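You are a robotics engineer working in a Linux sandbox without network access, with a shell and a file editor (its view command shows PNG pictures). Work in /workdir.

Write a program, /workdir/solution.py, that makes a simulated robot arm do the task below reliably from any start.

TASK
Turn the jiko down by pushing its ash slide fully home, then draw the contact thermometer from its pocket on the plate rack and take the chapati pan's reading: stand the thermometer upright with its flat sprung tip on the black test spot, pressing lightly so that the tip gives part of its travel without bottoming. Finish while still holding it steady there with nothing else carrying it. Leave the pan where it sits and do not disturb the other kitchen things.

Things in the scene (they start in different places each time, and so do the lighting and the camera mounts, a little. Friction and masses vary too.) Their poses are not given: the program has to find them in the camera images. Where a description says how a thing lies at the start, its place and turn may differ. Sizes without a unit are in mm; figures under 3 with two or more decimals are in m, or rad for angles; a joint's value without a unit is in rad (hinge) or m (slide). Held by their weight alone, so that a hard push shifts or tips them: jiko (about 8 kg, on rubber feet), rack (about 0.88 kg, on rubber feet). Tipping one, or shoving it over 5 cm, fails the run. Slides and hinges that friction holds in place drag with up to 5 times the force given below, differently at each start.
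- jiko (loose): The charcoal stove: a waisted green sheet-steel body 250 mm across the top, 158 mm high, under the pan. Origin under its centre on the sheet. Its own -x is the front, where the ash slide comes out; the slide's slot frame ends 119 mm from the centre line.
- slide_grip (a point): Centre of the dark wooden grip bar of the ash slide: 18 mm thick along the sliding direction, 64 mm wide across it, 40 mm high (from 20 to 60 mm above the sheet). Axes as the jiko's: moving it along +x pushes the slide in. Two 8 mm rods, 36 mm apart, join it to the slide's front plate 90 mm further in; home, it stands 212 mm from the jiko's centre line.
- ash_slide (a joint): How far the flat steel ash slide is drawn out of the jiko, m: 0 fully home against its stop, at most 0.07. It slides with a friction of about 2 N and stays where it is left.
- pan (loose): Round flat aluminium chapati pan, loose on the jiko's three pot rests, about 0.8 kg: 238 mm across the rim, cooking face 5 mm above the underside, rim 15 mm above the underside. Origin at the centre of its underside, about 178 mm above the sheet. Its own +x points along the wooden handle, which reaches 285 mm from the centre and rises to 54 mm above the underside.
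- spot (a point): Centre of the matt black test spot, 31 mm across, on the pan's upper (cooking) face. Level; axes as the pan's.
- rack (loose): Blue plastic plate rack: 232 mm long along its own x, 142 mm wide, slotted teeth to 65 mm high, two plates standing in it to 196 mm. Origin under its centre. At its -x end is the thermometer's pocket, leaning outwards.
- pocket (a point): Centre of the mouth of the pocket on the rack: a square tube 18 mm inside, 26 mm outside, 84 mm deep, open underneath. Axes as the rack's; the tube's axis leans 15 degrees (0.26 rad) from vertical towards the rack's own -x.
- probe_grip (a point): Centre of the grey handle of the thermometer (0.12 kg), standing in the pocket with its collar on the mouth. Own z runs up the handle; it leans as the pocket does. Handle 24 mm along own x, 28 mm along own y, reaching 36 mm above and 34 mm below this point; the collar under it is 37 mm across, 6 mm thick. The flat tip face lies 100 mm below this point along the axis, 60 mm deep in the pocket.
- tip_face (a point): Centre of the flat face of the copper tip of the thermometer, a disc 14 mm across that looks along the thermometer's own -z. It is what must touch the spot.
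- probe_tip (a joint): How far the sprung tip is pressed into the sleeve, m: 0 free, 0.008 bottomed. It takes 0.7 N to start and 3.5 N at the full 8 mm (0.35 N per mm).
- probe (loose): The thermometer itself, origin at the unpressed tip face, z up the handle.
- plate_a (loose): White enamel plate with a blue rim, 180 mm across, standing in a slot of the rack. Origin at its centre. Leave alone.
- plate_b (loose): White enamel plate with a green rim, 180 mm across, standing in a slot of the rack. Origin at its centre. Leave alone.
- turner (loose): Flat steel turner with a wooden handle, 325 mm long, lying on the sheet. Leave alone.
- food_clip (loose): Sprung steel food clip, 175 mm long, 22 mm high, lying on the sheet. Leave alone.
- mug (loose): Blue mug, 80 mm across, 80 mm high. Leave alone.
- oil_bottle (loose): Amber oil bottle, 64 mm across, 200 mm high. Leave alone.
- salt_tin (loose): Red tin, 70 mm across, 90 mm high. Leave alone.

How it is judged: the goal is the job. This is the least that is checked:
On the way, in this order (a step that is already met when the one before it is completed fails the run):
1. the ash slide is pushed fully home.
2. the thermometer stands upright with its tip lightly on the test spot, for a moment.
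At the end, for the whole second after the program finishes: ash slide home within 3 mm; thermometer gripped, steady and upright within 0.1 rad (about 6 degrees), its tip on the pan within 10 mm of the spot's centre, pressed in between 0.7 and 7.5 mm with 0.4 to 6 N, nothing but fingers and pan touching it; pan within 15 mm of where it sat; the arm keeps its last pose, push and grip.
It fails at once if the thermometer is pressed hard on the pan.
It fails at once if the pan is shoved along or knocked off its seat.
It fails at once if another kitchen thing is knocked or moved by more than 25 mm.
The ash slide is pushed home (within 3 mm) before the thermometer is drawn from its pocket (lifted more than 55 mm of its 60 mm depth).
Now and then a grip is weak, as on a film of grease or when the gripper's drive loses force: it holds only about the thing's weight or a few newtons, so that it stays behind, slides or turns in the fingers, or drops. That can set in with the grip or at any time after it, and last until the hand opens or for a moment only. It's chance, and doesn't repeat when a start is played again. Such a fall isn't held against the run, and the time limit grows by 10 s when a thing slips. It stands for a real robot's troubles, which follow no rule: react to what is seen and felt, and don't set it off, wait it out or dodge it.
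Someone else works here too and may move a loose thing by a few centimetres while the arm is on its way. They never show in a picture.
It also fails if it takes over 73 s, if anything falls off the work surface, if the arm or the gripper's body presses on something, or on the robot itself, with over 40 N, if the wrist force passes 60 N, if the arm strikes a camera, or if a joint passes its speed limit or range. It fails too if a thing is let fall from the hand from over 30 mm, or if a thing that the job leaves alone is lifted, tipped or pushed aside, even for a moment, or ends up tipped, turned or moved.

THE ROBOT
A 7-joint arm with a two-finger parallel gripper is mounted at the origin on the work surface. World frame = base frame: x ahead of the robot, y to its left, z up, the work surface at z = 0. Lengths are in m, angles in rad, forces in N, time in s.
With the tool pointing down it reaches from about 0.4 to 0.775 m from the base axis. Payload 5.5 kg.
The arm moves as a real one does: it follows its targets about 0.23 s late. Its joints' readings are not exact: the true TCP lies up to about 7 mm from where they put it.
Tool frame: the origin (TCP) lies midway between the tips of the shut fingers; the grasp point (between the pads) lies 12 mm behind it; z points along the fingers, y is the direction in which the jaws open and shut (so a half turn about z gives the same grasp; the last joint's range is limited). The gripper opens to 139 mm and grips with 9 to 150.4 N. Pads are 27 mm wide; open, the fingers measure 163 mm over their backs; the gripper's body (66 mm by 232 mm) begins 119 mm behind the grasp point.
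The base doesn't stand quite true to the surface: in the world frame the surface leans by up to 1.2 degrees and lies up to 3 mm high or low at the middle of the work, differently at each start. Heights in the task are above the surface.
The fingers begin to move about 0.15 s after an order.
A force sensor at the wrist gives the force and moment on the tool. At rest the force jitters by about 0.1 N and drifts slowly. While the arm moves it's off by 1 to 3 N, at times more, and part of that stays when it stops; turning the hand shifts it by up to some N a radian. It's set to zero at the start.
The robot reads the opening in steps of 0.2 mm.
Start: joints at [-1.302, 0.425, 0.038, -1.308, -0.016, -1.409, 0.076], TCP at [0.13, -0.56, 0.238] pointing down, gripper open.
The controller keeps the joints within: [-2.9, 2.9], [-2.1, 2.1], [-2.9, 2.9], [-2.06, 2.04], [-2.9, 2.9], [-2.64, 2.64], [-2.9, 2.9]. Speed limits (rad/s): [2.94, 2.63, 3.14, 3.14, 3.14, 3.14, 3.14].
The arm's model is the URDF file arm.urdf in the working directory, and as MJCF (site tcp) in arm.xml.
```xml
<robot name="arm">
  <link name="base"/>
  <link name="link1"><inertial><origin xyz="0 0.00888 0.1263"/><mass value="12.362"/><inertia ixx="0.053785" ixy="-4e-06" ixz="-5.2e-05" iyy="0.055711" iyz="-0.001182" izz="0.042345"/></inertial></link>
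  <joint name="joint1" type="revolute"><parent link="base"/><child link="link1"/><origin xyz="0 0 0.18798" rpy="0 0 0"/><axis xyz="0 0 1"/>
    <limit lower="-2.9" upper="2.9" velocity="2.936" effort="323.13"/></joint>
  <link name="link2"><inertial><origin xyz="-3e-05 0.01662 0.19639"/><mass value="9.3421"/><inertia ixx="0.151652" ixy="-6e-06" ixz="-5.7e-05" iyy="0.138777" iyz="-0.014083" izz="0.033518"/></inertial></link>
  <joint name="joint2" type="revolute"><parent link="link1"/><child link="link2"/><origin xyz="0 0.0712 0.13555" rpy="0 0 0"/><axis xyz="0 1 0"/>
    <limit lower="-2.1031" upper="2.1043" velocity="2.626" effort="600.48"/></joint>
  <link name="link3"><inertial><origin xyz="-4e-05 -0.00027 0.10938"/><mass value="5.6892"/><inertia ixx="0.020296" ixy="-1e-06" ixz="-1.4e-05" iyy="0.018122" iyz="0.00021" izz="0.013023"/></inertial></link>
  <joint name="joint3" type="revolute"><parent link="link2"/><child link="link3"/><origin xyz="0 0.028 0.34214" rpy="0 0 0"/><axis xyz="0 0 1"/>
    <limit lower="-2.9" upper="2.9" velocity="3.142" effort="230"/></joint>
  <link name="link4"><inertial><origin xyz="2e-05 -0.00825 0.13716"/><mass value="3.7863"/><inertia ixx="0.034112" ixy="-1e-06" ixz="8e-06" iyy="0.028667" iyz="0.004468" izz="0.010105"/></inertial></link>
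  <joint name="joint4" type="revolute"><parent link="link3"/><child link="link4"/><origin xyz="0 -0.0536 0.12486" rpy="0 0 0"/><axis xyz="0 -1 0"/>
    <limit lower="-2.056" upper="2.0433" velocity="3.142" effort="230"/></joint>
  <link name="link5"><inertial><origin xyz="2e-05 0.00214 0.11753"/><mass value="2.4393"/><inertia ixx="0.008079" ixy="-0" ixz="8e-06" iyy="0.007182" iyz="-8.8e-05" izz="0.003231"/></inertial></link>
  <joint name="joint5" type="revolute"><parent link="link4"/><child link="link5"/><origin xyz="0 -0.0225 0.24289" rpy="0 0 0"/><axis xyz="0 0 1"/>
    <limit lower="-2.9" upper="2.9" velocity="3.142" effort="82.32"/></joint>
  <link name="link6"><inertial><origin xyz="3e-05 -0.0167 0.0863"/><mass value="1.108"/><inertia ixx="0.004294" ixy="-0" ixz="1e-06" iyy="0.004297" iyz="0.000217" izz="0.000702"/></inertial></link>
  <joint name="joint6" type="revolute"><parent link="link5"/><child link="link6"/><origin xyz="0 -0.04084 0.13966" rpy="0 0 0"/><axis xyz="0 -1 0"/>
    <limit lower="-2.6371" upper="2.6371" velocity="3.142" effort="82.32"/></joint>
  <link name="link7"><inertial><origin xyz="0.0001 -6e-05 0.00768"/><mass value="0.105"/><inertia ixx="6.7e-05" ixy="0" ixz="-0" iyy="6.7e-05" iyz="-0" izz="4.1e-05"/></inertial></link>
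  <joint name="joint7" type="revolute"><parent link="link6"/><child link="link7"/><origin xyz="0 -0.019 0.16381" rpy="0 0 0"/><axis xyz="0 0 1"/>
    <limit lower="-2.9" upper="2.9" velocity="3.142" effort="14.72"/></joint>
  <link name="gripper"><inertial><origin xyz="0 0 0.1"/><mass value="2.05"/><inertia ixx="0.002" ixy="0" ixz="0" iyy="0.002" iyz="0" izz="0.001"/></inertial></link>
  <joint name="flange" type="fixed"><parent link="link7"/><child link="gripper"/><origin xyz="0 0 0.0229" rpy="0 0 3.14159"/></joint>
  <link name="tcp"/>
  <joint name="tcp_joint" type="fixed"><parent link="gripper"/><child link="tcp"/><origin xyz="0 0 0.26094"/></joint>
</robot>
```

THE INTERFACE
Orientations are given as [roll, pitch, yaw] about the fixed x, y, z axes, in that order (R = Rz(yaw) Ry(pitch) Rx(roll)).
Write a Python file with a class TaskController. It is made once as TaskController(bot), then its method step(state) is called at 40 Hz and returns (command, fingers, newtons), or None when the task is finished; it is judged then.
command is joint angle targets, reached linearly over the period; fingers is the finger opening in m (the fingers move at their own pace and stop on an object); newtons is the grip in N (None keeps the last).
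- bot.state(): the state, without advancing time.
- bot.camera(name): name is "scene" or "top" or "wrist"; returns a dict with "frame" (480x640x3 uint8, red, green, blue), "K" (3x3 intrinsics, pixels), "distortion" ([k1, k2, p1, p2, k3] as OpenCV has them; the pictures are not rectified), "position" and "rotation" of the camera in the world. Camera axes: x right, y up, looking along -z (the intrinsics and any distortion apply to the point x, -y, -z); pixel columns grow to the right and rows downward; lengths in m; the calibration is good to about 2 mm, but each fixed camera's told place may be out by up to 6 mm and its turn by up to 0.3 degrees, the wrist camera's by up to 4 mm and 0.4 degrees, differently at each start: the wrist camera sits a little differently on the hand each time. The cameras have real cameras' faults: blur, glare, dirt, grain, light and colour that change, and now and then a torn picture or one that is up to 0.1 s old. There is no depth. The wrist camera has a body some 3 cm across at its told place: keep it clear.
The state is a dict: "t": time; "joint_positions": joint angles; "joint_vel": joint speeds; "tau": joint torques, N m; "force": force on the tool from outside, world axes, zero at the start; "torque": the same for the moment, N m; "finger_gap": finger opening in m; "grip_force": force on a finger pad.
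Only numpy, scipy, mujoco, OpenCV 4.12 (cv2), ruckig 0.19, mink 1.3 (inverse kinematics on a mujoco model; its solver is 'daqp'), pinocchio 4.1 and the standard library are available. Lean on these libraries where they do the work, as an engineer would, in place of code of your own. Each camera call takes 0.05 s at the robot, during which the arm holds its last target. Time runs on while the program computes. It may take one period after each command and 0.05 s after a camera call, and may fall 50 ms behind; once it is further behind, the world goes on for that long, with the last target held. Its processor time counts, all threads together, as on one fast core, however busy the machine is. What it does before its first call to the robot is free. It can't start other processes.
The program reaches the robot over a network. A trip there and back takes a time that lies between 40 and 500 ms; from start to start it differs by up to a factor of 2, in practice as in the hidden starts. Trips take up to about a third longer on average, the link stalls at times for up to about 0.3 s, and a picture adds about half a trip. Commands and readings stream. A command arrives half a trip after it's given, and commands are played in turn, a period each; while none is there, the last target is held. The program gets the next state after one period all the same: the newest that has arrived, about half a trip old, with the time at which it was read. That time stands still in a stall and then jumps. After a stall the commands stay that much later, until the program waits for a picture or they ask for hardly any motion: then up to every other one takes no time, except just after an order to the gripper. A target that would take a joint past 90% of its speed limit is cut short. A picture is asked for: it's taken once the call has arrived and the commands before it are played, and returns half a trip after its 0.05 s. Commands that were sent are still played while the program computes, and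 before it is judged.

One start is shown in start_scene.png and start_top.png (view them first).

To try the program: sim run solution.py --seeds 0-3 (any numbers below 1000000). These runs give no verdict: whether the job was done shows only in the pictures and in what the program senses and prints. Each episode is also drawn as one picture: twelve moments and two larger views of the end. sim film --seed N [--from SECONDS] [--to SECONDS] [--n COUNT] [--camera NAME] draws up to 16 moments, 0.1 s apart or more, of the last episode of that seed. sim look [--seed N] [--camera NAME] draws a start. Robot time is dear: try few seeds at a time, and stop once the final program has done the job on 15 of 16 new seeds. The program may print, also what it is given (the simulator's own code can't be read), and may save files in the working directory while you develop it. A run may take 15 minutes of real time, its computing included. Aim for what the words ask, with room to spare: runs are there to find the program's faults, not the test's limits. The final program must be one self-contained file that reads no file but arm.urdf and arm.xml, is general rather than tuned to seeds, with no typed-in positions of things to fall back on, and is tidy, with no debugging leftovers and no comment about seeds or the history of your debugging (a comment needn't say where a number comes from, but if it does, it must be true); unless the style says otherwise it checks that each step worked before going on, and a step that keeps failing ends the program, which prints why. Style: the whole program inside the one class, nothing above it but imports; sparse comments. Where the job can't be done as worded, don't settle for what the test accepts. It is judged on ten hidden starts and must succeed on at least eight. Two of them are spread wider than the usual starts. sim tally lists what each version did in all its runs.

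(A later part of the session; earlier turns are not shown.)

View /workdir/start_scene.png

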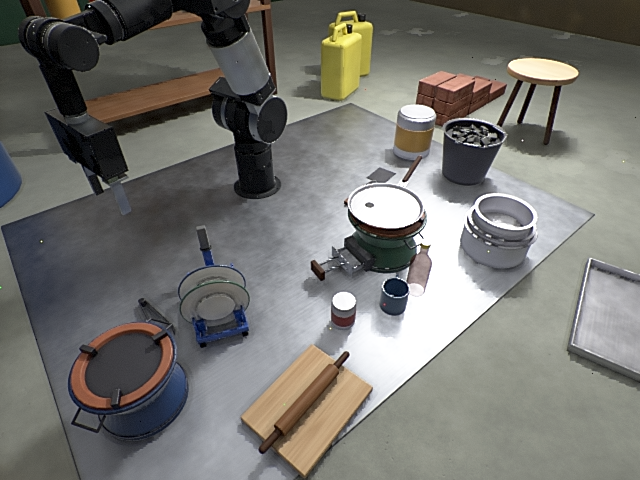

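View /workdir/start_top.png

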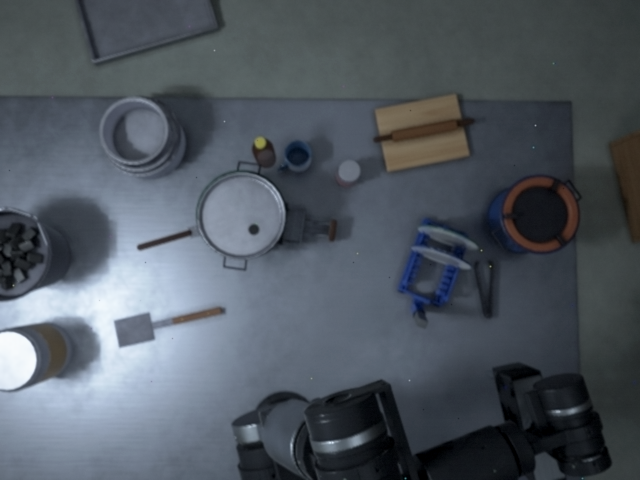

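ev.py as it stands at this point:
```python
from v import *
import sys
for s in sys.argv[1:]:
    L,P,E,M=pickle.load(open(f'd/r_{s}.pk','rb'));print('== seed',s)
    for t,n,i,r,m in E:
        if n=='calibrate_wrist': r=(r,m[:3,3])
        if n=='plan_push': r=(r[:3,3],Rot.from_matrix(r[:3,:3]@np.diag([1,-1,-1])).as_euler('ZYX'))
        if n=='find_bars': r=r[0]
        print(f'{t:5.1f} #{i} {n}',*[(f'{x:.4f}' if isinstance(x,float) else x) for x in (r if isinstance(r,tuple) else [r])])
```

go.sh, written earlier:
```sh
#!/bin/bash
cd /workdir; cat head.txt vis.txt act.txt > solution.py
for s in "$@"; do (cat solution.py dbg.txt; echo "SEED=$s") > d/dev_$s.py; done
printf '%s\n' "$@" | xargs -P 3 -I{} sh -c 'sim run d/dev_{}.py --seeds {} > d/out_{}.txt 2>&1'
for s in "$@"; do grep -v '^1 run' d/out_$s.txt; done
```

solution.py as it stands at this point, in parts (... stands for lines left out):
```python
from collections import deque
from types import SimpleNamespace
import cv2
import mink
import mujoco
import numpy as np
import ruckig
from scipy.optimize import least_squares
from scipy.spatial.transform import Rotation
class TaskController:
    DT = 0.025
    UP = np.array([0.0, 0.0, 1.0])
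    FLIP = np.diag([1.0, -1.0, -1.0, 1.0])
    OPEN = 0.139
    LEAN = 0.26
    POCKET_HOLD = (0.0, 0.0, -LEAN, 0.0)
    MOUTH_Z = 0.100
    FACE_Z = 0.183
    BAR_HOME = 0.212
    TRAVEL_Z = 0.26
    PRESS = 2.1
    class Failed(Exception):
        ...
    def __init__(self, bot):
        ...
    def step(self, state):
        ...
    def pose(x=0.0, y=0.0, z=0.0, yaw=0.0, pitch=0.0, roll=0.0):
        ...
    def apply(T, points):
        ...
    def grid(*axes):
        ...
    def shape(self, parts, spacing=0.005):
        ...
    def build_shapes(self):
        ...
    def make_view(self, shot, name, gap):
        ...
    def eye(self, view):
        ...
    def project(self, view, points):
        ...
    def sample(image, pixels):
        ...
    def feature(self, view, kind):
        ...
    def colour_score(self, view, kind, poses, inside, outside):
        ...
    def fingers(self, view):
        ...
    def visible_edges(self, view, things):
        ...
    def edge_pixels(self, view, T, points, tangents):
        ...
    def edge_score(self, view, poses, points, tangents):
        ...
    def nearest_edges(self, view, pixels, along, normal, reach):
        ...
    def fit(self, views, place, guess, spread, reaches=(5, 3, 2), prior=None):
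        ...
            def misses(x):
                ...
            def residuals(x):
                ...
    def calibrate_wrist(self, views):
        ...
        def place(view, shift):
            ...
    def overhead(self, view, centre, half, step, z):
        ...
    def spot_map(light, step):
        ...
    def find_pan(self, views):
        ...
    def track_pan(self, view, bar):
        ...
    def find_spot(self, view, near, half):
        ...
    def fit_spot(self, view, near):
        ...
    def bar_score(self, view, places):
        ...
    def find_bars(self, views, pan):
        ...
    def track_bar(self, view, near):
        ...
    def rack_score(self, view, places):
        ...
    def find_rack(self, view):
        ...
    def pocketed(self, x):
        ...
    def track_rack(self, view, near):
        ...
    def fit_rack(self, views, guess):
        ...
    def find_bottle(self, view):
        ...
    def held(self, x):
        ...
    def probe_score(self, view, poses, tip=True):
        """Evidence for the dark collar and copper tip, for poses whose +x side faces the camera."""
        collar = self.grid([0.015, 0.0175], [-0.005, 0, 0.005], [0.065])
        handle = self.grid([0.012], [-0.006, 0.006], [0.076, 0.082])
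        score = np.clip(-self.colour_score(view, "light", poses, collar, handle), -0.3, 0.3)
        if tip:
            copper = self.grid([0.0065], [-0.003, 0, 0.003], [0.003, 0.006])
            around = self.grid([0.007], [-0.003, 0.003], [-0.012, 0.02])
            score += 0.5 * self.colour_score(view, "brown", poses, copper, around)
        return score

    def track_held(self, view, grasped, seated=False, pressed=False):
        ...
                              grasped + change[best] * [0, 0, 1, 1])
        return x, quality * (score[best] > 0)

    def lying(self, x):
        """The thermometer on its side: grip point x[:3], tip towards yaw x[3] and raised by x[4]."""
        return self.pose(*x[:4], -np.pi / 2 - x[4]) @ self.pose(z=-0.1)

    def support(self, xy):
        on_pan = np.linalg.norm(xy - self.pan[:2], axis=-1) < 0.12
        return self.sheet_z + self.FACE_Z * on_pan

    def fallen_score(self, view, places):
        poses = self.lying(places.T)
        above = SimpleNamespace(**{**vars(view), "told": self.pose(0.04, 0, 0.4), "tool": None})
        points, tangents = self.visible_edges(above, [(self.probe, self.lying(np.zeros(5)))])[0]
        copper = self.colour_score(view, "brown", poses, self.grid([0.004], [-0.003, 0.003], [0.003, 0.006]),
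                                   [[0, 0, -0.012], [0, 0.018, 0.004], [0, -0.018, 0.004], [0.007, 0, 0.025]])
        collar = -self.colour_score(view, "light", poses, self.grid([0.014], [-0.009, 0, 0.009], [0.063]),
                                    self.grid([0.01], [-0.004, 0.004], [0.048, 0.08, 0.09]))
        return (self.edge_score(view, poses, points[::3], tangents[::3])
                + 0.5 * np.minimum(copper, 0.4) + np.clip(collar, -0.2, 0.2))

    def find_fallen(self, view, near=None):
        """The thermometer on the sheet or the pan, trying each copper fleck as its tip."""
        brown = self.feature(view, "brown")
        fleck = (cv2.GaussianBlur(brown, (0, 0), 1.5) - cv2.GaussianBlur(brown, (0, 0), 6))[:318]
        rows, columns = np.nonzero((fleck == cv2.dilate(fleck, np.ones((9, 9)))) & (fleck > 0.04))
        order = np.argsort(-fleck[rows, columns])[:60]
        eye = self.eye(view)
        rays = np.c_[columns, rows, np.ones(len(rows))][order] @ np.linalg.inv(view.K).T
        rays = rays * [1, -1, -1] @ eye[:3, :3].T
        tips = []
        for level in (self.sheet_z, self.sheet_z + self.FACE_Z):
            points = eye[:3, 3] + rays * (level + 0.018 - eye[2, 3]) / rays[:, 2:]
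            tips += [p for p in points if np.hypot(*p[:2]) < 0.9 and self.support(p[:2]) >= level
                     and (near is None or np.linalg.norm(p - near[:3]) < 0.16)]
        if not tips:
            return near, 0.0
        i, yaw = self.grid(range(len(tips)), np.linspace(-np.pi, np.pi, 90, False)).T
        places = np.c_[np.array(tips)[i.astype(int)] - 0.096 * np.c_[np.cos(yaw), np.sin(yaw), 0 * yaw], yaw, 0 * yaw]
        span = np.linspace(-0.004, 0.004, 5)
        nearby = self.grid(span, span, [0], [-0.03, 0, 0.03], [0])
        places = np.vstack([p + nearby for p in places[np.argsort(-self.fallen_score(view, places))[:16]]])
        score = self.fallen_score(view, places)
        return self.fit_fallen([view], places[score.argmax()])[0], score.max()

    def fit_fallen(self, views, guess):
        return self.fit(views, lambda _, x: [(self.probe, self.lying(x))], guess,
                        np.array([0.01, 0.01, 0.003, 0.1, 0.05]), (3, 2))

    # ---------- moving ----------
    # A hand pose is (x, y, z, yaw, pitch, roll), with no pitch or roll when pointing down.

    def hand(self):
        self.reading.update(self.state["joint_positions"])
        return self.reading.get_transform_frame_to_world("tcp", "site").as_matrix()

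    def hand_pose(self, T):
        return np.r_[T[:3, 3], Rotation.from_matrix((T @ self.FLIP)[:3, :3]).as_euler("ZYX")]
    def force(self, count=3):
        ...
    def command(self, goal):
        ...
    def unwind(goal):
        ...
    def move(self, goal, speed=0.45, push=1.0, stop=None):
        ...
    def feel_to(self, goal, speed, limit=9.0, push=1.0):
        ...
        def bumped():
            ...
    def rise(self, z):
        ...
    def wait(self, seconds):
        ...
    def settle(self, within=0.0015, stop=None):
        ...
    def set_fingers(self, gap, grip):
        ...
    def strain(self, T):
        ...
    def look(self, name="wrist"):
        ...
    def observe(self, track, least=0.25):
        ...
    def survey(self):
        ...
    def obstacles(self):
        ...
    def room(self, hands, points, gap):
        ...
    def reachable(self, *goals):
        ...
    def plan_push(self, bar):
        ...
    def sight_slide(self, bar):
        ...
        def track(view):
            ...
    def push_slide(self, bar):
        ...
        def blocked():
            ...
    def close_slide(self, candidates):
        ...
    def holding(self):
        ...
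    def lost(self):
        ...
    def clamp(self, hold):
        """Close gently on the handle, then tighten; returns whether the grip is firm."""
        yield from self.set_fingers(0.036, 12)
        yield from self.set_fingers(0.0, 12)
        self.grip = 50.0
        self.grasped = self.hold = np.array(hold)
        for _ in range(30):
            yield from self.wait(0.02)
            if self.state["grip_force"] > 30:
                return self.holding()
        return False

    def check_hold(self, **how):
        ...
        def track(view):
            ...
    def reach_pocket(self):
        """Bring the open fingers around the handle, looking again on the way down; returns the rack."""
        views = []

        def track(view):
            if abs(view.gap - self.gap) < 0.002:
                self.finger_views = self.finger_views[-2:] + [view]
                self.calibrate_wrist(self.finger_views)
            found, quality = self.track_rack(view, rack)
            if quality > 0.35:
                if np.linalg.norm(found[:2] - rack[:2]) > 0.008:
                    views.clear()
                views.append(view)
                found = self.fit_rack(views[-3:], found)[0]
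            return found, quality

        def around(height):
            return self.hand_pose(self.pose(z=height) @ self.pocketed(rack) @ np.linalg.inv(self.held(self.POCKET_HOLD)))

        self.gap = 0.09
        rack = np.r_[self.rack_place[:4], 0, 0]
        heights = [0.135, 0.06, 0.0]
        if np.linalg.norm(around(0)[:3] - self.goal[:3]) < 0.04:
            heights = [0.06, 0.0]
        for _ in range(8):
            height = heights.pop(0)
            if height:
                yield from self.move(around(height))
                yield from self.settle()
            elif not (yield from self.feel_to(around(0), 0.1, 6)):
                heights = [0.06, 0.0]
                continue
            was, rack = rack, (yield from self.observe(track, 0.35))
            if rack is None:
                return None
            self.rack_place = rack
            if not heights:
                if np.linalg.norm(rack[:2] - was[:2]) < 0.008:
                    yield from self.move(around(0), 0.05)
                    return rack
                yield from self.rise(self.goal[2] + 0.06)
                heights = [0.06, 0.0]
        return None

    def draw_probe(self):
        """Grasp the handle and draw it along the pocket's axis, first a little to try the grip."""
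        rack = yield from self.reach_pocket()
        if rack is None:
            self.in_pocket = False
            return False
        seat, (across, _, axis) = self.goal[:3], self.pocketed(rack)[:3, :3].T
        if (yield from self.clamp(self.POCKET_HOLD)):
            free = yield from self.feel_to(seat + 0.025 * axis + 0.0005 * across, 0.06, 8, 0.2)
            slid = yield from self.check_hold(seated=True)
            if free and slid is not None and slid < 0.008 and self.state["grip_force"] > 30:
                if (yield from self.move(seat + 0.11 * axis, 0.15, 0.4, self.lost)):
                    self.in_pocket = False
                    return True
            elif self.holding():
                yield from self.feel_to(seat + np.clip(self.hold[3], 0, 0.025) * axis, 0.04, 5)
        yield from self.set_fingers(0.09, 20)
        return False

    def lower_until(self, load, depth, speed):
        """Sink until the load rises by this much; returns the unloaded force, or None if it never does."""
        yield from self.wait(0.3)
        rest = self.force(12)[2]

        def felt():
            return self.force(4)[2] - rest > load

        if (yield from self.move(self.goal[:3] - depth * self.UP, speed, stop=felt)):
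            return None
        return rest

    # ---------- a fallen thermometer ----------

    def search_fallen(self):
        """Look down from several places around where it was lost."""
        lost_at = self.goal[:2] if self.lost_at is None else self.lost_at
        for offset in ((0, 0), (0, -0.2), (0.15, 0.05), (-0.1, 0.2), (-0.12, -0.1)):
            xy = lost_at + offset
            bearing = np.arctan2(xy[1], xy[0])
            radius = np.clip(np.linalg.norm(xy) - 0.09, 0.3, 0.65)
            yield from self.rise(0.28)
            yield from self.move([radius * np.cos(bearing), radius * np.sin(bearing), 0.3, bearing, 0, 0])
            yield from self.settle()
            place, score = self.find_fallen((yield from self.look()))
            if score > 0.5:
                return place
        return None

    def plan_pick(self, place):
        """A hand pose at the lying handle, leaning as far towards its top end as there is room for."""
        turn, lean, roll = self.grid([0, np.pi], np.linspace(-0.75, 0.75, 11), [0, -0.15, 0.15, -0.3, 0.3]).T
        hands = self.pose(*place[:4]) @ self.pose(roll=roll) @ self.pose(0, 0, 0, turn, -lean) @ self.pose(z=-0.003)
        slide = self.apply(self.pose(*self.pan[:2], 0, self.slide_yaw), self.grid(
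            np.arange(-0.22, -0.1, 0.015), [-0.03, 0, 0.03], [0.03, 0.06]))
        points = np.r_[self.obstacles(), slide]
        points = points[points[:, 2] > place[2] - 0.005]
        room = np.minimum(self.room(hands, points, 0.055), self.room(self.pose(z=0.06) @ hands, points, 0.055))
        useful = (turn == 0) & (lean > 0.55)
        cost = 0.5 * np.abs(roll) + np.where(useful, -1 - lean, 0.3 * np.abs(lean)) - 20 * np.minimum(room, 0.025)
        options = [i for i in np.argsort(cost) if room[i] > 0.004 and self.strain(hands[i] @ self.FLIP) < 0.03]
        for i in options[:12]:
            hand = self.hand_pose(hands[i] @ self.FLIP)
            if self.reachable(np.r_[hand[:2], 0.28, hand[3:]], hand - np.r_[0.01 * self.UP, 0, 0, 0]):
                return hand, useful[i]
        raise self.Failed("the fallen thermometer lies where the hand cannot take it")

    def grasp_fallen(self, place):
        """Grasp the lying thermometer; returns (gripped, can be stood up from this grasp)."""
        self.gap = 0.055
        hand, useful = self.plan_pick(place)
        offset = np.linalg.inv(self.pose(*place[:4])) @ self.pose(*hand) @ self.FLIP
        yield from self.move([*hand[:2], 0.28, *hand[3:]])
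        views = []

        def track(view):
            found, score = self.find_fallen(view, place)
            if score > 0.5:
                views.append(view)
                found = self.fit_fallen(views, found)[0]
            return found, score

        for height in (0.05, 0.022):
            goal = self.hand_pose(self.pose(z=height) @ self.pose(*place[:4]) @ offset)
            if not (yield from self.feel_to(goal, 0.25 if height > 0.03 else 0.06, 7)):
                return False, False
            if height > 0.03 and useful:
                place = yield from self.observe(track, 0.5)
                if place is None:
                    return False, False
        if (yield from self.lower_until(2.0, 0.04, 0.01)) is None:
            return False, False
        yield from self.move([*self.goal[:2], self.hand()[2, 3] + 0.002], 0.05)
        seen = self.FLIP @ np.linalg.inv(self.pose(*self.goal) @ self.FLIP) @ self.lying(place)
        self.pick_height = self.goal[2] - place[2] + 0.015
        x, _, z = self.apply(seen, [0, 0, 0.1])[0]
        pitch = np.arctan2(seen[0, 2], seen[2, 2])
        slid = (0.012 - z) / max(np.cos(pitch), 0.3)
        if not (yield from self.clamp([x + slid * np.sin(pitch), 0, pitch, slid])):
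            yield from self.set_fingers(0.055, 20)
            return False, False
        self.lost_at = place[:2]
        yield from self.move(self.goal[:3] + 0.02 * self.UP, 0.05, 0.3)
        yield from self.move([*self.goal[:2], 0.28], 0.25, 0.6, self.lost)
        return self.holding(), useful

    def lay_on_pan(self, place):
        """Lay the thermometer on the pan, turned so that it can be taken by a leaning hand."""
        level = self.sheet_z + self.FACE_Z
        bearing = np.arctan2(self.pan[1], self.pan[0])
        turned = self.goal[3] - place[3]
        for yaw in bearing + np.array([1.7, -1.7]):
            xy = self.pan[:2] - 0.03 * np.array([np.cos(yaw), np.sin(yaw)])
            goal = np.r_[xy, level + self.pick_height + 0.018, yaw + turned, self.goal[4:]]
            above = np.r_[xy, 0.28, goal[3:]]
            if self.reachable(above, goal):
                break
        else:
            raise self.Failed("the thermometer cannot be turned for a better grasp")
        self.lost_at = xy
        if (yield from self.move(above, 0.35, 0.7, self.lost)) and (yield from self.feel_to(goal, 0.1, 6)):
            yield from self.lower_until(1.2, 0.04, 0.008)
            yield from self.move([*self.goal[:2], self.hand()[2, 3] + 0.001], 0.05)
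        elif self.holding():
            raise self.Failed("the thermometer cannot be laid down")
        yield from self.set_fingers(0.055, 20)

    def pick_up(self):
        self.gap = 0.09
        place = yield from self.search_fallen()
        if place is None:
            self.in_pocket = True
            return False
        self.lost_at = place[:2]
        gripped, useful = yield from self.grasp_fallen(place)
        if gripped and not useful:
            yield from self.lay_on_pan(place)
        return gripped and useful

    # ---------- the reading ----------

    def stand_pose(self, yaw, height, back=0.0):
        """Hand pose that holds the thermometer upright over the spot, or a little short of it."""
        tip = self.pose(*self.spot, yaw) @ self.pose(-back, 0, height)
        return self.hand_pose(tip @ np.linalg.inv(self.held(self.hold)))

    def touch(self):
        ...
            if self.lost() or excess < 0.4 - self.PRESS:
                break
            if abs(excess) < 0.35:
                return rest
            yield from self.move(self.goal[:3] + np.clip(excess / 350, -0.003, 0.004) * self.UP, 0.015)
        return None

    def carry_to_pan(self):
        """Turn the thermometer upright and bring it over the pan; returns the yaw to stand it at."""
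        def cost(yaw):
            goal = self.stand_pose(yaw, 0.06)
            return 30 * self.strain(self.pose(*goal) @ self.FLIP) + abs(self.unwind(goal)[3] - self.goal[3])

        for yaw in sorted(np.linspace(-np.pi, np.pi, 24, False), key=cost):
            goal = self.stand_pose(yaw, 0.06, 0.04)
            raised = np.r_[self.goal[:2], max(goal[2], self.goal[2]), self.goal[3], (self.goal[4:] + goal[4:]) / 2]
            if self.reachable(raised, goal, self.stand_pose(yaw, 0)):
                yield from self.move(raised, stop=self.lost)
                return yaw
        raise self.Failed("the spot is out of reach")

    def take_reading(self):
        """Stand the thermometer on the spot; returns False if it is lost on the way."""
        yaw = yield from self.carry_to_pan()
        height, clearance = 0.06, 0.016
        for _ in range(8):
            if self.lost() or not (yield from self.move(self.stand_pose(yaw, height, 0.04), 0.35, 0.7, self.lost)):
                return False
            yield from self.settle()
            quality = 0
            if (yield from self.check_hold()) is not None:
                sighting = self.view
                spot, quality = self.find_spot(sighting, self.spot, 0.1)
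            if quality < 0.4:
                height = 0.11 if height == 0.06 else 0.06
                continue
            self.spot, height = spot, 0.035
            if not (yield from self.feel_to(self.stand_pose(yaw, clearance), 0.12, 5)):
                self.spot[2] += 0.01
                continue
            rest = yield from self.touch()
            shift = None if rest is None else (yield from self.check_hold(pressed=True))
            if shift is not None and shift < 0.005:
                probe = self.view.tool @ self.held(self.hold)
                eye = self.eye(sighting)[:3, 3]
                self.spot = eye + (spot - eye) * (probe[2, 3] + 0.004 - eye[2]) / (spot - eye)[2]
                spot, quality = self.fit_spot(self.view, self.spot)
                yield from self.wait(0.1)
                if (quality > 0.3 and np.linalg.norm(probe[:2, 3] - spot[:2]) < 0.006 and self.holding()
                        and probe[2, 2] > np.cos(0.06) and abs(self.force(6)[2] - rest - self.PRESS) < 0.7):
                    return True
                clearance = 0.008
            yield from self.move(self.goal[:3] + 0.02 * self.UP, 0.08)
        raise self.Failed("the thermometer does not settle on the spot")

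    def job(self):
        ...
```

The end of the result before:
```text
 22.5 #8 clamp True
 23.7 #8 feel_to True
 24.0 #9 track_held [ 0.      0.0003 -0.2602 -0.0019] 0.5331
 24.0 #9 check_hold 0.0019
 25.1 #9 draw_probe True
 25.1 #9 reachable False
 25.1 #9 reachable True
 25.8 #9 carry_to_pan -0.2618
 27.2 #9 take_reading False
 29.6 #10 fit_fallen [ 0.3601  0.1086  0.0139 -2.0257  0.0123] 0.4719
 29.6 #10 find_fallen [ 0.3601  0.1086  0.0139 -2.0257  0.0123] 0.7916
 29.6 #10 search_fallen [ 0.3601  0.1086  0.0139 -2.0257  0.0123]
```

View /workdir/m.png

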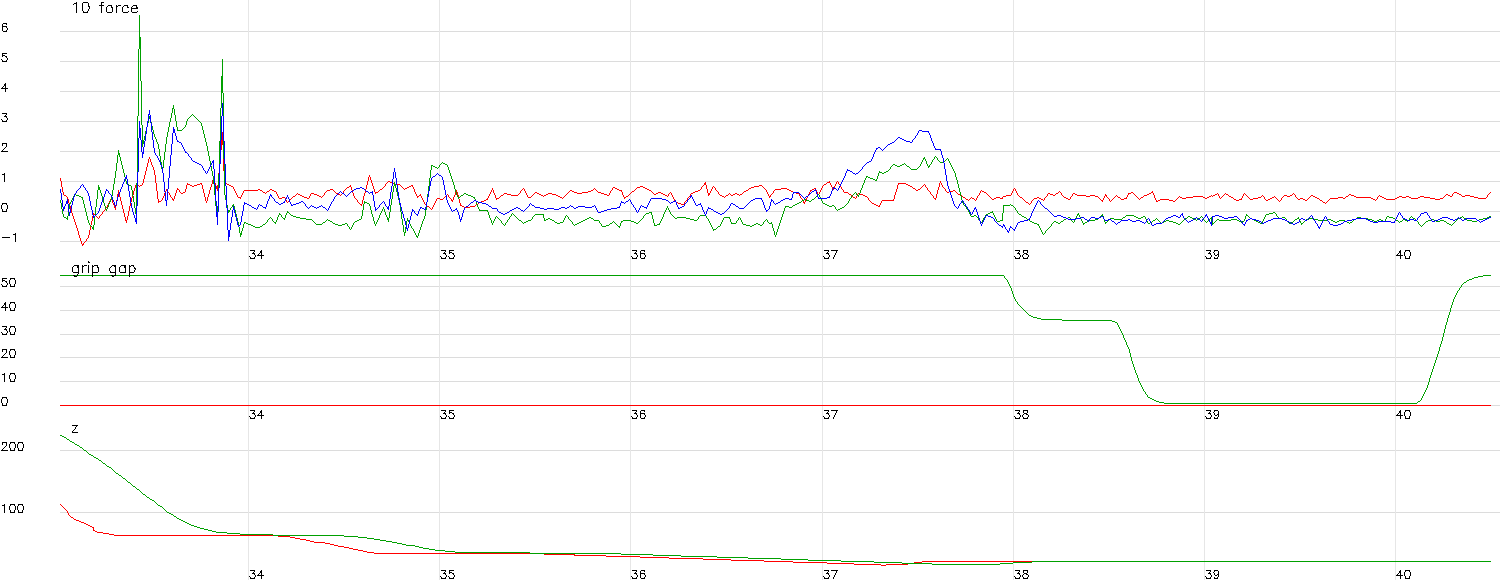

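```bash
cd /workdir; python3 - <<'E'
s=open('vis.txt').read()
a=s.index("    def support")
s=s[:a]+'''    def fallen_score(self, view, places):
        poses = self.lying(places.T)
        above = SimpleNamespace(**{**vars(view), "told": self.pose(0.04, 0, 0.4), "tool": None})
        points, tangents = self.visible_edges(above, [(self.probe, self.lying(np.zeros(5)))])[0]
        copper = self.colour_score(view, "brown", poses, self.grid([0.003], [-0.003, 0.003], [0.001, 0.003]),
                                   [[0, 0, -0.012], [0, 0.018, 0.002], [0, -0.018, 0.002], [0.007, 0, 0.02]])
        collar = -self.colour_score(view, "light", poses, self.grid([0.014], [-0.009, 0, 0.009], [0.063]),
                                    self.grid([0.01], [-0.004, 0.004], [0.048, 0.08, 0.09]))
        grey = self.project(view, self.apply(poses, self.grid([0.008], [0], np.linspace(0.025, 0.125, 8))))
        tinted = sum(self.sample(self.feature(view, kind), grey).mean(1) for kind in ("brown", "blue"))
        return (self.edge_score(view, poses, points[::3], tangents[::3])
                + 0.5 * np.minimum(copper, 0.3) + np.clip(collar, -0.2, 0.15) - tinted)

    def find_fallen(self, view, near, within):
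        """The thermometer on the sheet or the pan, trying each copper fleck as its tip."""
        brown = self.feature(view, "brown")
        fleck = (cv2.GaussianBlur(brown, (0, 0), 1.5) - cv2.GaussianBlur(brown, (0, 0), 6))[:318]
        rows, columns = np.nonzero((fleck == cv2.dilate(fleck, np.ones((9, 9)))) & (fleck > 0.02))
        order = np.argsort(-fleck[rows, columns])
        eye = self.eye(view)
        rays = np.c_[columns, rows, np.ones(len(rows))][order] @ np.linalg.inv(view.K).T
        rays = rays * [1, -1, -1] @ eye[:3, :3].T
        low, high = [eye[:3, 3] + rays * (self.sheet_z + z - eye[2, 3]) / rays[:, 2:]
                     for z in (0.018, self.FACE_Z + 0.02)]
        from_pan = np.linalg.norm(high[:, :2] - self.pan[:2], axis=1)
        tips = np.r_[high[from_pan < 0.17], low[from_pan > 0.12]]
        tips = tips[np.linalg.norm(tips[:, :2] - near, axis=1) < within][:80]
        if not len(tips):
            return None, 0.0
        i, yaw = self.grid(range(len(tips)), np.linspace(-np.pi, np.pi, 90, False)).T
        grips = tips[i.astype(int)] - 0.098 * np.c_[np.cos(yaw), np.sin(yaw), 0 * yaw]
        places = np.c_[grips, yaw, 0 * yaw]
        span = np.linspace(-0.004, 0.004, 5)
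        nearby = self.grid(span, span, [0], [-0.03, 0, 0.03], [0])
        places = np.vstack([p + nearby for p in places[np.argsort(-self.fallen_score(view, places))[:16]]])
        score = self.fallen_score(view, places)
        place, quality = self.fit_fallen([view], places[score.argmax()])
        return place, score.max() * (quality > 0.25)

    def fit_fallen(self, views, guess):
        return self.fit(views, lambda _, x: [(self.probe, self.lying(x))], guess,
                        np.array([0.01, 0.01, 0.003, 0.1, 0.05]), (3, 2))
'''
s=s.replace("copper = self.grid([0.0065], [-0.003, 0, 0.003], [0.003, 0.006])","copper = self.grid([0.0065], [-0.003, 0, 0.003], [0.002, 0.005])")
open('vis.txt','w').write(s)

s=open('act.txt').read()
a=s.index("    def lower_until");b=s.index("    # ---------- the reading")
s=s[:a]+'''    # ---------- a fallen thermometer ----------

    def look_down_on(self, xy, z, within):
        bearing = np.arctan2(xy[1], xy[0])
        radius = np.clip(np.linalg.norm(xy) - 0.1, 0.33, 0.62)
        yield from self.move([radius * np.cos(bearing), radius * np.sin(bearing), z, bearing, 0, 0])
        yield from self.settle()
        self.view = yield from self.look()
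        place, score = self.find_fallen(self.view, self.lost_at, within)
        return place if score > 0.45 else None

    def search_fallen(self):
        """Look down from places around where it was lost, until two pictures agree."""
        yield from self.rise(0.28)
        self.gap = 0.0
        for offset in ((0, 0), (-0.05, -0.18), (-0.1, 0.2), (0.2, 0)):
            first = yield from self.look_down_on(self.lost_at + offset, 0.33, 0.4)
            if first is not None:
                view = self.view
                second = yield from self.look_down_on(first[:2] + 0.03 * np.array([np.cos(first[3]), np.sin(first[3])]),
                                                      self.TRAVEL_Z, 0.4)
                if second is not None and np.linalg.norm((first - second)[:2]) < 0.02:
                    return self.fit_fallen([view, self.view], second)[0]
        return None

    def plan_pick(self, place):
        """The hand's pose at the lying handle, and whether it leans enough to stand it up after."""
        flip, twist, lean, roll = self.grid([0, np.pi], [0, -0.45, 0.45], np.linspace(-0.75, 0.75, 11),
                                            [0, -0.12, 0.12, -0.25, 0.25]).T
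        hands = self.pose(*place[:3], place[3] + twist, 0, roll) @ self.pose(0, 0, 0, flip, -lean)
        # The lowest corner of the fingers stays 6 mm above what the handle lies on.
        hands[:, 2, 3] += np.abs(hands[:, 2, :2]) @ [0.0135, 0.04] - 0.009
        slide = self.grid(np.arange(-0.22, -0.1, 0.015), [-0.03, 0, 0.03], [0.03, 0.06])
        points = np.r_[self.obstacles(), self.apply(self.pose(*self.pan[:2], 0, self.slide_yaw), slide)]
        points = points[(points[:, 2] > place[2]) & (np.linalg.norm(points - place[:3], axis=1) < 0.5)]
        points = np.r_[points, [[0, 0, 0]]]
        room = np.min([self.room(self.pose(z=z) @ hands, points, 0.06) for z in (0, 0.06)], 0)
        useful = (flip == 0) & (twist == 0) & (lean > 0.55)
        cost = (0.5 * (np.abs(roll) + np.abs(twist)) + np.where(useful, -0.5 - lean, 0.3 * np.abs(lean))
                - 30 * np.minimum(room, 0.025))
        options = (i for i in np.argsort(cost) if room[i] > 0.004 and self.strain(hands[i] @ self.FLIP) < 0.03)
        for i, _ in zip(options, range(20)):
            hand = self.hand_pose(hands[i] @ self.FLIP)
            if self.reachable(np.r_[hand[:2], 0.28, hand[3:]], hand):
                return hands[i] @ self.FLIP, useful[i]
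        raise self.Failed("the fallen thermometer lies where the hand cannot take it")

    def grasp_fallen(self, place, hand, useful):
        """Grasp the lying thermometer and lift it."""
        self.gap = 0.06
        goal = self.hand_pose(hand)
        yield from self.move([*goal[:2], 0.28, *goal[3:]])
        if not (yield from self.feel_to(goal[:3] + 0.045 * self.UP, 0.25)):
            return False
        if useful:
            closer = yield from self.observe(lambda view: self.find_fallen(view, place[:2], 0.15), 0.4)
            if closer is not None and np.linalg.norm((closer - place)[:2]) < 0.03:
                goal[:4] += (closer - place)[:4] * [1, 1, 0.5, 0]
                place = np.r_[closer[:2], (place[2] + closer[2]) / 2, closer[3:]]
        if not (yield from self.feel_to(goal[:3] + 0.009 * self.UP, 0.06)):
            return False
        rest = self.force(6)[2]
        if not (yield from self.move(goal[:3], 0.004, stop=lambda: self.force(2)[2] - rest > 1.5)):
            self.command(np.r_[self.goal[:2], self.hand()[2, 3] + 0.003, self.goal[3:]])
        seen = np.linalg.inv(self.pose(*self.goal)) @ self.lying(place)
        x, _, z = self.apply(seen, [0, 0, 0.1])[0]
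        pitch = np.arctan2(seen[0, 2], seen[2, 2])
        slid = (0.012 - z) / max(np.cos(pitch), 0.3)
        if not (yield from self.clamp([x + slid * np.sin(pitch), 0, pitch, slid])):
            yield from self.set_fingers(0.06, 20)
            return False
        yield from self.move([*self.goal[:2], 0.28], 0.25, 0.4, self.lost)
        return self.holding()

    def lay_on_pan(self, place, hand):
        """Lay the thermometer on the pan, turned so that a leaning hand can take it."""
        bearing = np.arctan2(self.pan[1], self.pan[0])
        quarter = np.pi * (np.cos(self.goal[3] - place[3]) < 0)
        z = self.sheet_z + self.FACE_Z + 0.026 + hand[2, 3] - place[2]
        for yaw in bearing + np.array([1.7, -1.7]):
            xy = self.pan[:2] - 0.03 * np.array([np.cos(yaw), np.sin(yaw)])
            above = np.r_[xy, 0.28, yaw + quarter, self.goal[4:]]
            if self.reachable(above, np.r_[xy, z, above[3:]]):
                break
        else:
            raise self.Failed("the thermometer cannot be turned for a better grasp")
        if (yield from self.move(above, 0.35, 0.7, self.lost)):
            yield from self.move([*xy, z + 0.01], 0.15)
            yield from self.settle()
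            yield from self.feel_to([*xy, z], 0.008, 1.5)
        self.lost_at = self.hand()[:2, 3]
        yield from self.set_fingers(0.06, 20)

    def pick_up(self):
        place = yield from self.search_fallen()
        if place is None:
            self.in_pocket = True
            return False
        self.lost_at = place[:2]
        hand, useful = self.plan_pick(place)
        gripped = yield from self.grasp_fallen(place, hand, useful)
        if gripped and not useful:
            yield from self.lay_on_pan(place, hand)
        return gripped and useful

'''+s[b:]
s=s.replace("quarter","reverse").replace("goal[:4] += (closer - place)[:4] * [1, 1, 0.5, 0]","goal[:3] += (closer - place)[:3] * [1, 1, 0.5]")
s=s.replace('''            self.in_pocket = False
            return False
        seat''','''            self.in_pocket, self.lost_at = False, self.rack_place[:2]
            return False
        seat''')
a=s.index("    def stand_pose");b=s.index("    def carry_to_pan")
s=s[:a]+'''    def stand_pose(self, yaw, height, aside=False):
        """Hand pose that holds the thermometer upright over the spot, or aside so the spot shows."""
        tip = self.pose(*self.spot, yaw) @ self.pose(z=height)
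        if aside:
            tips = tip @ self.pose([-0.04, -0.03, -0.03], [0, -0.04, 0.04])
            tip = tips[np.linalg.norm(tips[:, :2, 3] - self.pan[:2], axis=1).argmin()]
        return self.hand_pose(tip @ np.linalg.inv(self.held(self.hold)))

    def touch(self):
        """Lower the tip until its spring is about half pressed; returns the unloaded force or None."""
        yield from self.wait(0.3)
        rest = self.force(12)[2]

        def felt():
            return self.force(4)[2] - rest > 0.85 or self.lost()

        if (yield from self.move(self.goal[:3] - 0.04 * self.UP, 0.006, stop=felt)):
            return None
        yield from self.move([*self.goal[:2], self.hand()[2, 3] - 0.003], 0.02)
        for _ in range(3):
            yield from self.wait(0.75)
            excess = self.force(10)[2] - rest - self.PRESS
            if self.lost() or excess < 0.4 - self.PRESS:
                break
            if abs(excess) < 0.35:
                return rest
            yield from self.move(self.goal[:3] + np.clip(excess / 350, -0.003, 0.004) * self.UP, 0.015)
        return None

    def regrip(self, shift):
        """If the grip has failed with the thermometer standing on the pan, grasp it afresh there."""
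        probe = self.view.tool @ self.held(self.hold)
        slipped = shift > 0.005 or self.state["grip_force"] < 30
        if not slipped or probe[2, 3] > self.spot[2] + 0.008 or probe[2, 2] < np.cos(0.07):
            return False
        yield from self.set_fingers(0.036, 12)
        hold = np.r_[self.hold[:3], self.grasped[3]]
        yield from self.move(self.goal[:3] - (self.hold[3] - hold[3]) * self.UP, 0.08)
        yield from self.settle()
        yield from self.clamp(hold)
        return True

'''+s[b:]
s=s.replace("self.stand_pose(yaw, 0.06, 0.04)","self.stand_pose(yaw, 0.05, True)")
a=s.index("    def take_reading");b=s.index("    def job")
s=s[:a]+'''    def on_spot(self, sighting, rest):
        """Whether the last picture and the force show a good reading; corrects the spot's height."""
        probe = self.view.tool @ self.held(self.hold)
        eye = self.eye(sighting)[:3, 3]
        self.spot = eye + (self.spot - eye) * (probe[2, 3] + 0.004 - eye[2]) / (self.spot - eye)[2]
        spot, quality = self.fit_spot(self.view, self.spot)
        yield from self.wait(0.15)
        return (quality > 0.3 and np.linalg.norm(probe[:2, 3] - spot[:2]) < 0.006
                and probe[2, 2] > np.cos(0.06) and abs(self.force(6)[2] - rest - self.PRESS) < 0.7
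                and self.holding() and self.state["grip_force"] > 30)

    def take_reading(self):
        """Stand the thermometer on the spot; returns False if it is lost on the way."""
        yaw = yield from self.carry_to_pan()
        height, clearance = 0.05, 0.016
        for _ in range(8):
            if self.lost() or not (yield from self.move(self.stand_pose(yaw, height, True), 0.35, 0.7, self.lost)):
                return False
            yield from self.settle()
            shift, quality = (yield from self.check_hold()), 0
            if shift is not None:
                if (yield from self.regrip(shift)):
                    continue
                sighting = self.view
                spot, quality = self.find_spot(sighting, self.spot, 0.1)
            if quality < 0.4:
                height = 0.1 if height == 0.05 else 0.05
                continue
            self.spot, height = spot, 0.03
            if not (yield from self.feel_to(self.stand_pose(yaw, clearance), 0.12, 5)):
                self.spot[2] += 0.01
                continue
            rest = yield from self.touch()
            shift = yield from self.check_hold(pressed=True)
            if shift is not None and not (yield from self.regrip(shift)) and rest is not None and shift < 0.005:
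                if (yield from self.on_spot(sighting, rest)):
                    return True
                clearance = 0.008
            yield from self.move(self.goal[:3] + 0.02 * self.UP, 0.08)
        raise self.Failed("the thermometer does not settle on the spot")

'''+s[b:]
s=s.replace('''        yield from self.set_fingers(0.036, 12)
        yield from self.set_fingers(0.0, 12)''','''        if self.gap > 0.04:
            yield from self.set_fingers(0.04, 12)
        yield from self.set_fingers(0.0, 12)''').replace("yield from self.set_fingers(0.036, 12)\n        hold","yield from self.set_fingers(0.04, 12)\n        hold")
s=s.replace('''        self.gap = 0.09
        rack = np.r_''','''        self.gap = 0.09
        rack = np.r_''').replace('''            heights = [0.06, 0.0]
        for _ in range(8):''','''            heights = [0.06, 0.0]
        else:
            yield from self.rise(self.TRAVEL_Z)
        for _ in range(8):''')
open('act.txt','w').write(s)
d=open('dbg.txt').read()
d=d.replace("            if t0 and DROP<","""            if t0 and DROP<0 and st['t']-t0[0]>-DROP and not getattr(s,'opened',0):
                if s.gap>0.03: s.opened=1
                else: r=(r[0],0.0284,r[2])
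            if t0 and DROP>0 and DROP<""").replace("carry_to_pan","carry_to_pan regrip on_spot").replace("reachable","")
open('dbg.txt','w').write(d)
E
./go.sh 2:-6.0 5:4.0 10:2.2; python3 ev.py 2 5 10 | awk '$1>25 || /==/' | grep -v -e feel_to -e calib -e fit_rack -e check_hold
```

```text
seed 2: ran (46.61 s, 0.34 s of it while the program computed)
  peaks (forces smoothed over 0.04 s; joint_speed as a share of its limit): {'wrist_N': 29.18, 'joint_speed': 0.38}
seed 2 drawn, picture: /workdir/pics/film_37_2.png
seed 5: ran (54.38 s, 0.34 s of it while the program computed)
  peaks (forces smoothed over 0.04 s; joint_speed as a share of its limit): {'wrist_N': 23.3, 'joint_speed': 0.67}
seed 5 drawn, picture: /workdir/pics/film_38_5.png
seed 10: stopped at 73.00 s: out of time (73.0 s, 0.77 s of it while the program computed)
  peaks (forces smoothed over 0.04 s; joint_speed as a share of its limit): {'wrist_N': 23.45, 'joint_speed': 0.67}
seed 10 drawn, picture: /workdir/pics/film_36_10.png
== seed 2
 25.7 #9 carry_to_pan -0.2618
 28.9 #10 track_held [ 0.      0.0001 -0.2863 -0.0027] 0.5550
 28.9 #10 regrip False
 28.9 #10 fit_spot [0.5264 0.134  0.1853] 0.9813
 28.9 #10 find_spot [0.5264 0.134  0.1853] 0.9813
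 34.8 #10 touch None
 35.1 #11 track_held [-0.      0.0003 -0.2524  0.0032] 0.5887
 37.0 #11 clamp True
 37.0 #11 regrip True
 39.0 #12 track_held [-0.0001  0.0002 -0.2755 -0.0012] 0.5408
 39.0 #12 regrip False
 39.0 #12 fit_spot [0.5264 0.134  0.1853] 0.9787
 39.0 #12 find_spot [0.5264 0.134  0.1853] 0.9787
 44.2 #12 touch -1.5774
 44.5 #13 track_held [-0.0001  0.0003 -0.2572 -0.0014] 0.5776
 44.5 #13 regrip False
 44.5 #13 fit_spot [0.527  0.1335 0.188 ] 0.9238
 44.7 #13 on_spot True
 44.7 #13 take_reading True
== seed 5
 26.9 #10 track_held [-0.      0.0002 -0.2534  0.0033] 0.4672
 26.9 #10 regrip False
 26.9 #10 fit_spot [0.6241 0.201  0.1796] 0.9895
 26.9 #10 find_spot [0.6241 0.201  0.1796] 0.9895
 29.3 #10 touch None
 29.8 #10 take_reading False
 32.5 #11 fit_fallen [ 0.609   0.0671  0.2004  1.4159 -0.0092] 0.5751
 32.5 #11 find_fallen [ 0.609   0.0671  0.2004  1.4159 -0.0092] 0.8040
 34.4 #12 fit_fallen [ 0.6073  0.0668  0.201   1.3936 -0.0264] 0.5597
 34.4 #12 find_fallen [ 0.6073  0.0668  0.201   1.3936 -0.0264] 0.7493
 34.4 #12 fit_fallen [ 0.6075  0.0669  0.2016  1.3943 -0.039 ] 0.5731
 34.4 #12 search_fallen [ 0.6075  0.0669  0.2016  1.3943 -0.039 ]
 34.4 #12 plan_pick [[ 0.1285  0.9845  0.1197  0.6075]
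 [ 0.7203 -0.1756  0.6711  0.0669]
 [ 0.6816  0.     -0.7317  0.2018]
 [ 0.      0.      0.      1.    ]] True
 37.2 #13 fit_fallen [ 0.6132  0.0668  0.1986  1.4161 -0.0365] 0.7034
 37.2 #13 find_fallen [ 0.6132  0.0668  0.1986  1.4161 -0.0365] 0.7602
 42.5 #13 clamp True
 43.6 #13 grasp_fallen True
 43.6 #13 pick_up True
 44.6 #13 carry_to_pan 1.8326
 46.9 #14 track_held [-0.0122  0.0003 -0.7691  0.0158] 0.4407
 46.9 #14 regrip False
 46.9 #14 fit_spot [0.6211 0.1892 0.1796] 0.9894
 46.9 #14 find_spot [0.6211 0.1892 0.1796] 0.9894
 52.1 #14 touch -1.2368
 52.4 #15 track_held [-0.0122  0.0007 -0.7328  0.0179] 0.5338
 52.4 #15 regrip False
 52.4 #15 fit_spot [0.6222 0.1889 0.1801] 0.9879
 52.5 #15 on_spot True
 52.5 #15 take_reading True
== seed 10
 25.1 #9 draw_probe True
 25.8 #9 carry_to_pan -0.5236
 27.8 #9 take_reading False
 30.2 #10 fit_fallen [ 0.5858  0.177   0.2004 -2.7402  0.0727] 0.4080
 30.2 #10 find_fallen [ 0.5858  0.177   0.2004 -2.7402  0.0727] 0.6726
 31.9 #11 fit_fallen [ 0.4729  0.2306  0.1999 -1.3298 -0.0058] 0.2635
 31.9 #11 find_fallen [ 0.4729  0.2306  0.1999 -1.3298 -0.0058] 0.5800
 34.0 #12 fit_fallen [ 0.5838  0.1779  0.1988 -2.7191  0.0242] 0.4075
 34.0 #12 find_fallen [ 0.5838  0.1779  0.1988 -2.7191  0.0242] 0.7305
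 36.1 #13 fit_fallen [ 0.5868  0.1754  0.2012 -2.7607  0.0924] 0.4055
 36.1 #13 find_fallen [ 0.5868  0.1754  0.2012 -2.7607  0.0924] 0.5785
 36.1 #13 fit_fallen [ 0.5855  0.1763  0.2011 -2.7259  0.1026] 0.4377
 36.1 #13 search_fallen [ 0.5855  0.1763  0.2011 -2.7259  0.1026]
 36.1 #13 plan_pick [[ 0.9148  0.4038  0.      0.5855]
 [ 0.4038 -0.9148  0.      0.1763]
 [ 0.      0.     -1.      0.1921]
 [ 0.      0.      0.      1.    ]] False
 43.1 #13 clamp True
 44.1 #13 grasp_fallen True
 49.3 #13 lay_on_pan None
 49.3 #13 pick_up False
 52.5 #14 fit_fallen [ 0.6041  0.2136  0.2014  2.138  -0.0242] 0.4762
 52.5 #14 find_fallen [ 0.6041  0.2136  0.2014  2.138  -0.0242] 0.7393
 54.1 #15 fit_fallen [0.6004 0.2105 0.2006 2.0533 0.0203] 0.4255
 54.1 #15 find_fallen [0.6004 0.2105 0.2006 2.0533 0.0203] 0.7211
 54.1 #15 fit_fallen [0.6003 0.2104 0.2012 2.056  0.0135] 0.4128
 54.1 #15 search_fallen [0.6003 0.2104 0.2012 2.056  0.0135]
 54.1 #15 plan_pick [[-0.3413  0.8846 -0.3179  0.6003]
 [ 0.6472  0.4664  0.603   0.2104]
 [ 0.6816  0.     -0.7317  0.2014]
 [ 0.      0.      0.      1.    ]] True
 57.0 #16 fit_fallen [0.6061 0.2093 0.1997 2.118  0.0013] 0.5712
 57.0 #16 find_fallen [0.6061 0.2093 0.1997 2.118  0.0013] 0.6724
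 61.9 #16 clamp True
 62.9 #16 grasp_fallen True
 62.9 #16 pick_up True
 63.9 #16 carry_to_pan 2.0944
 66.2 #17 track_held [-0.0132  0.0014 -0.9263  0.0109] 0.5625
 66.2 #17 regrip False
 66.2 #17 fit_spot [0.5465 0.2093 0.18  ] 0.9877
 66.2 #17 find_spot [0.5465 0.2093 0.18  ] 0.9877
 70.8 #17 touch -1.0078
 71.0 #18 track_held [-0.0132  0.0016 -0.8593  0.0116] 0.5338
```

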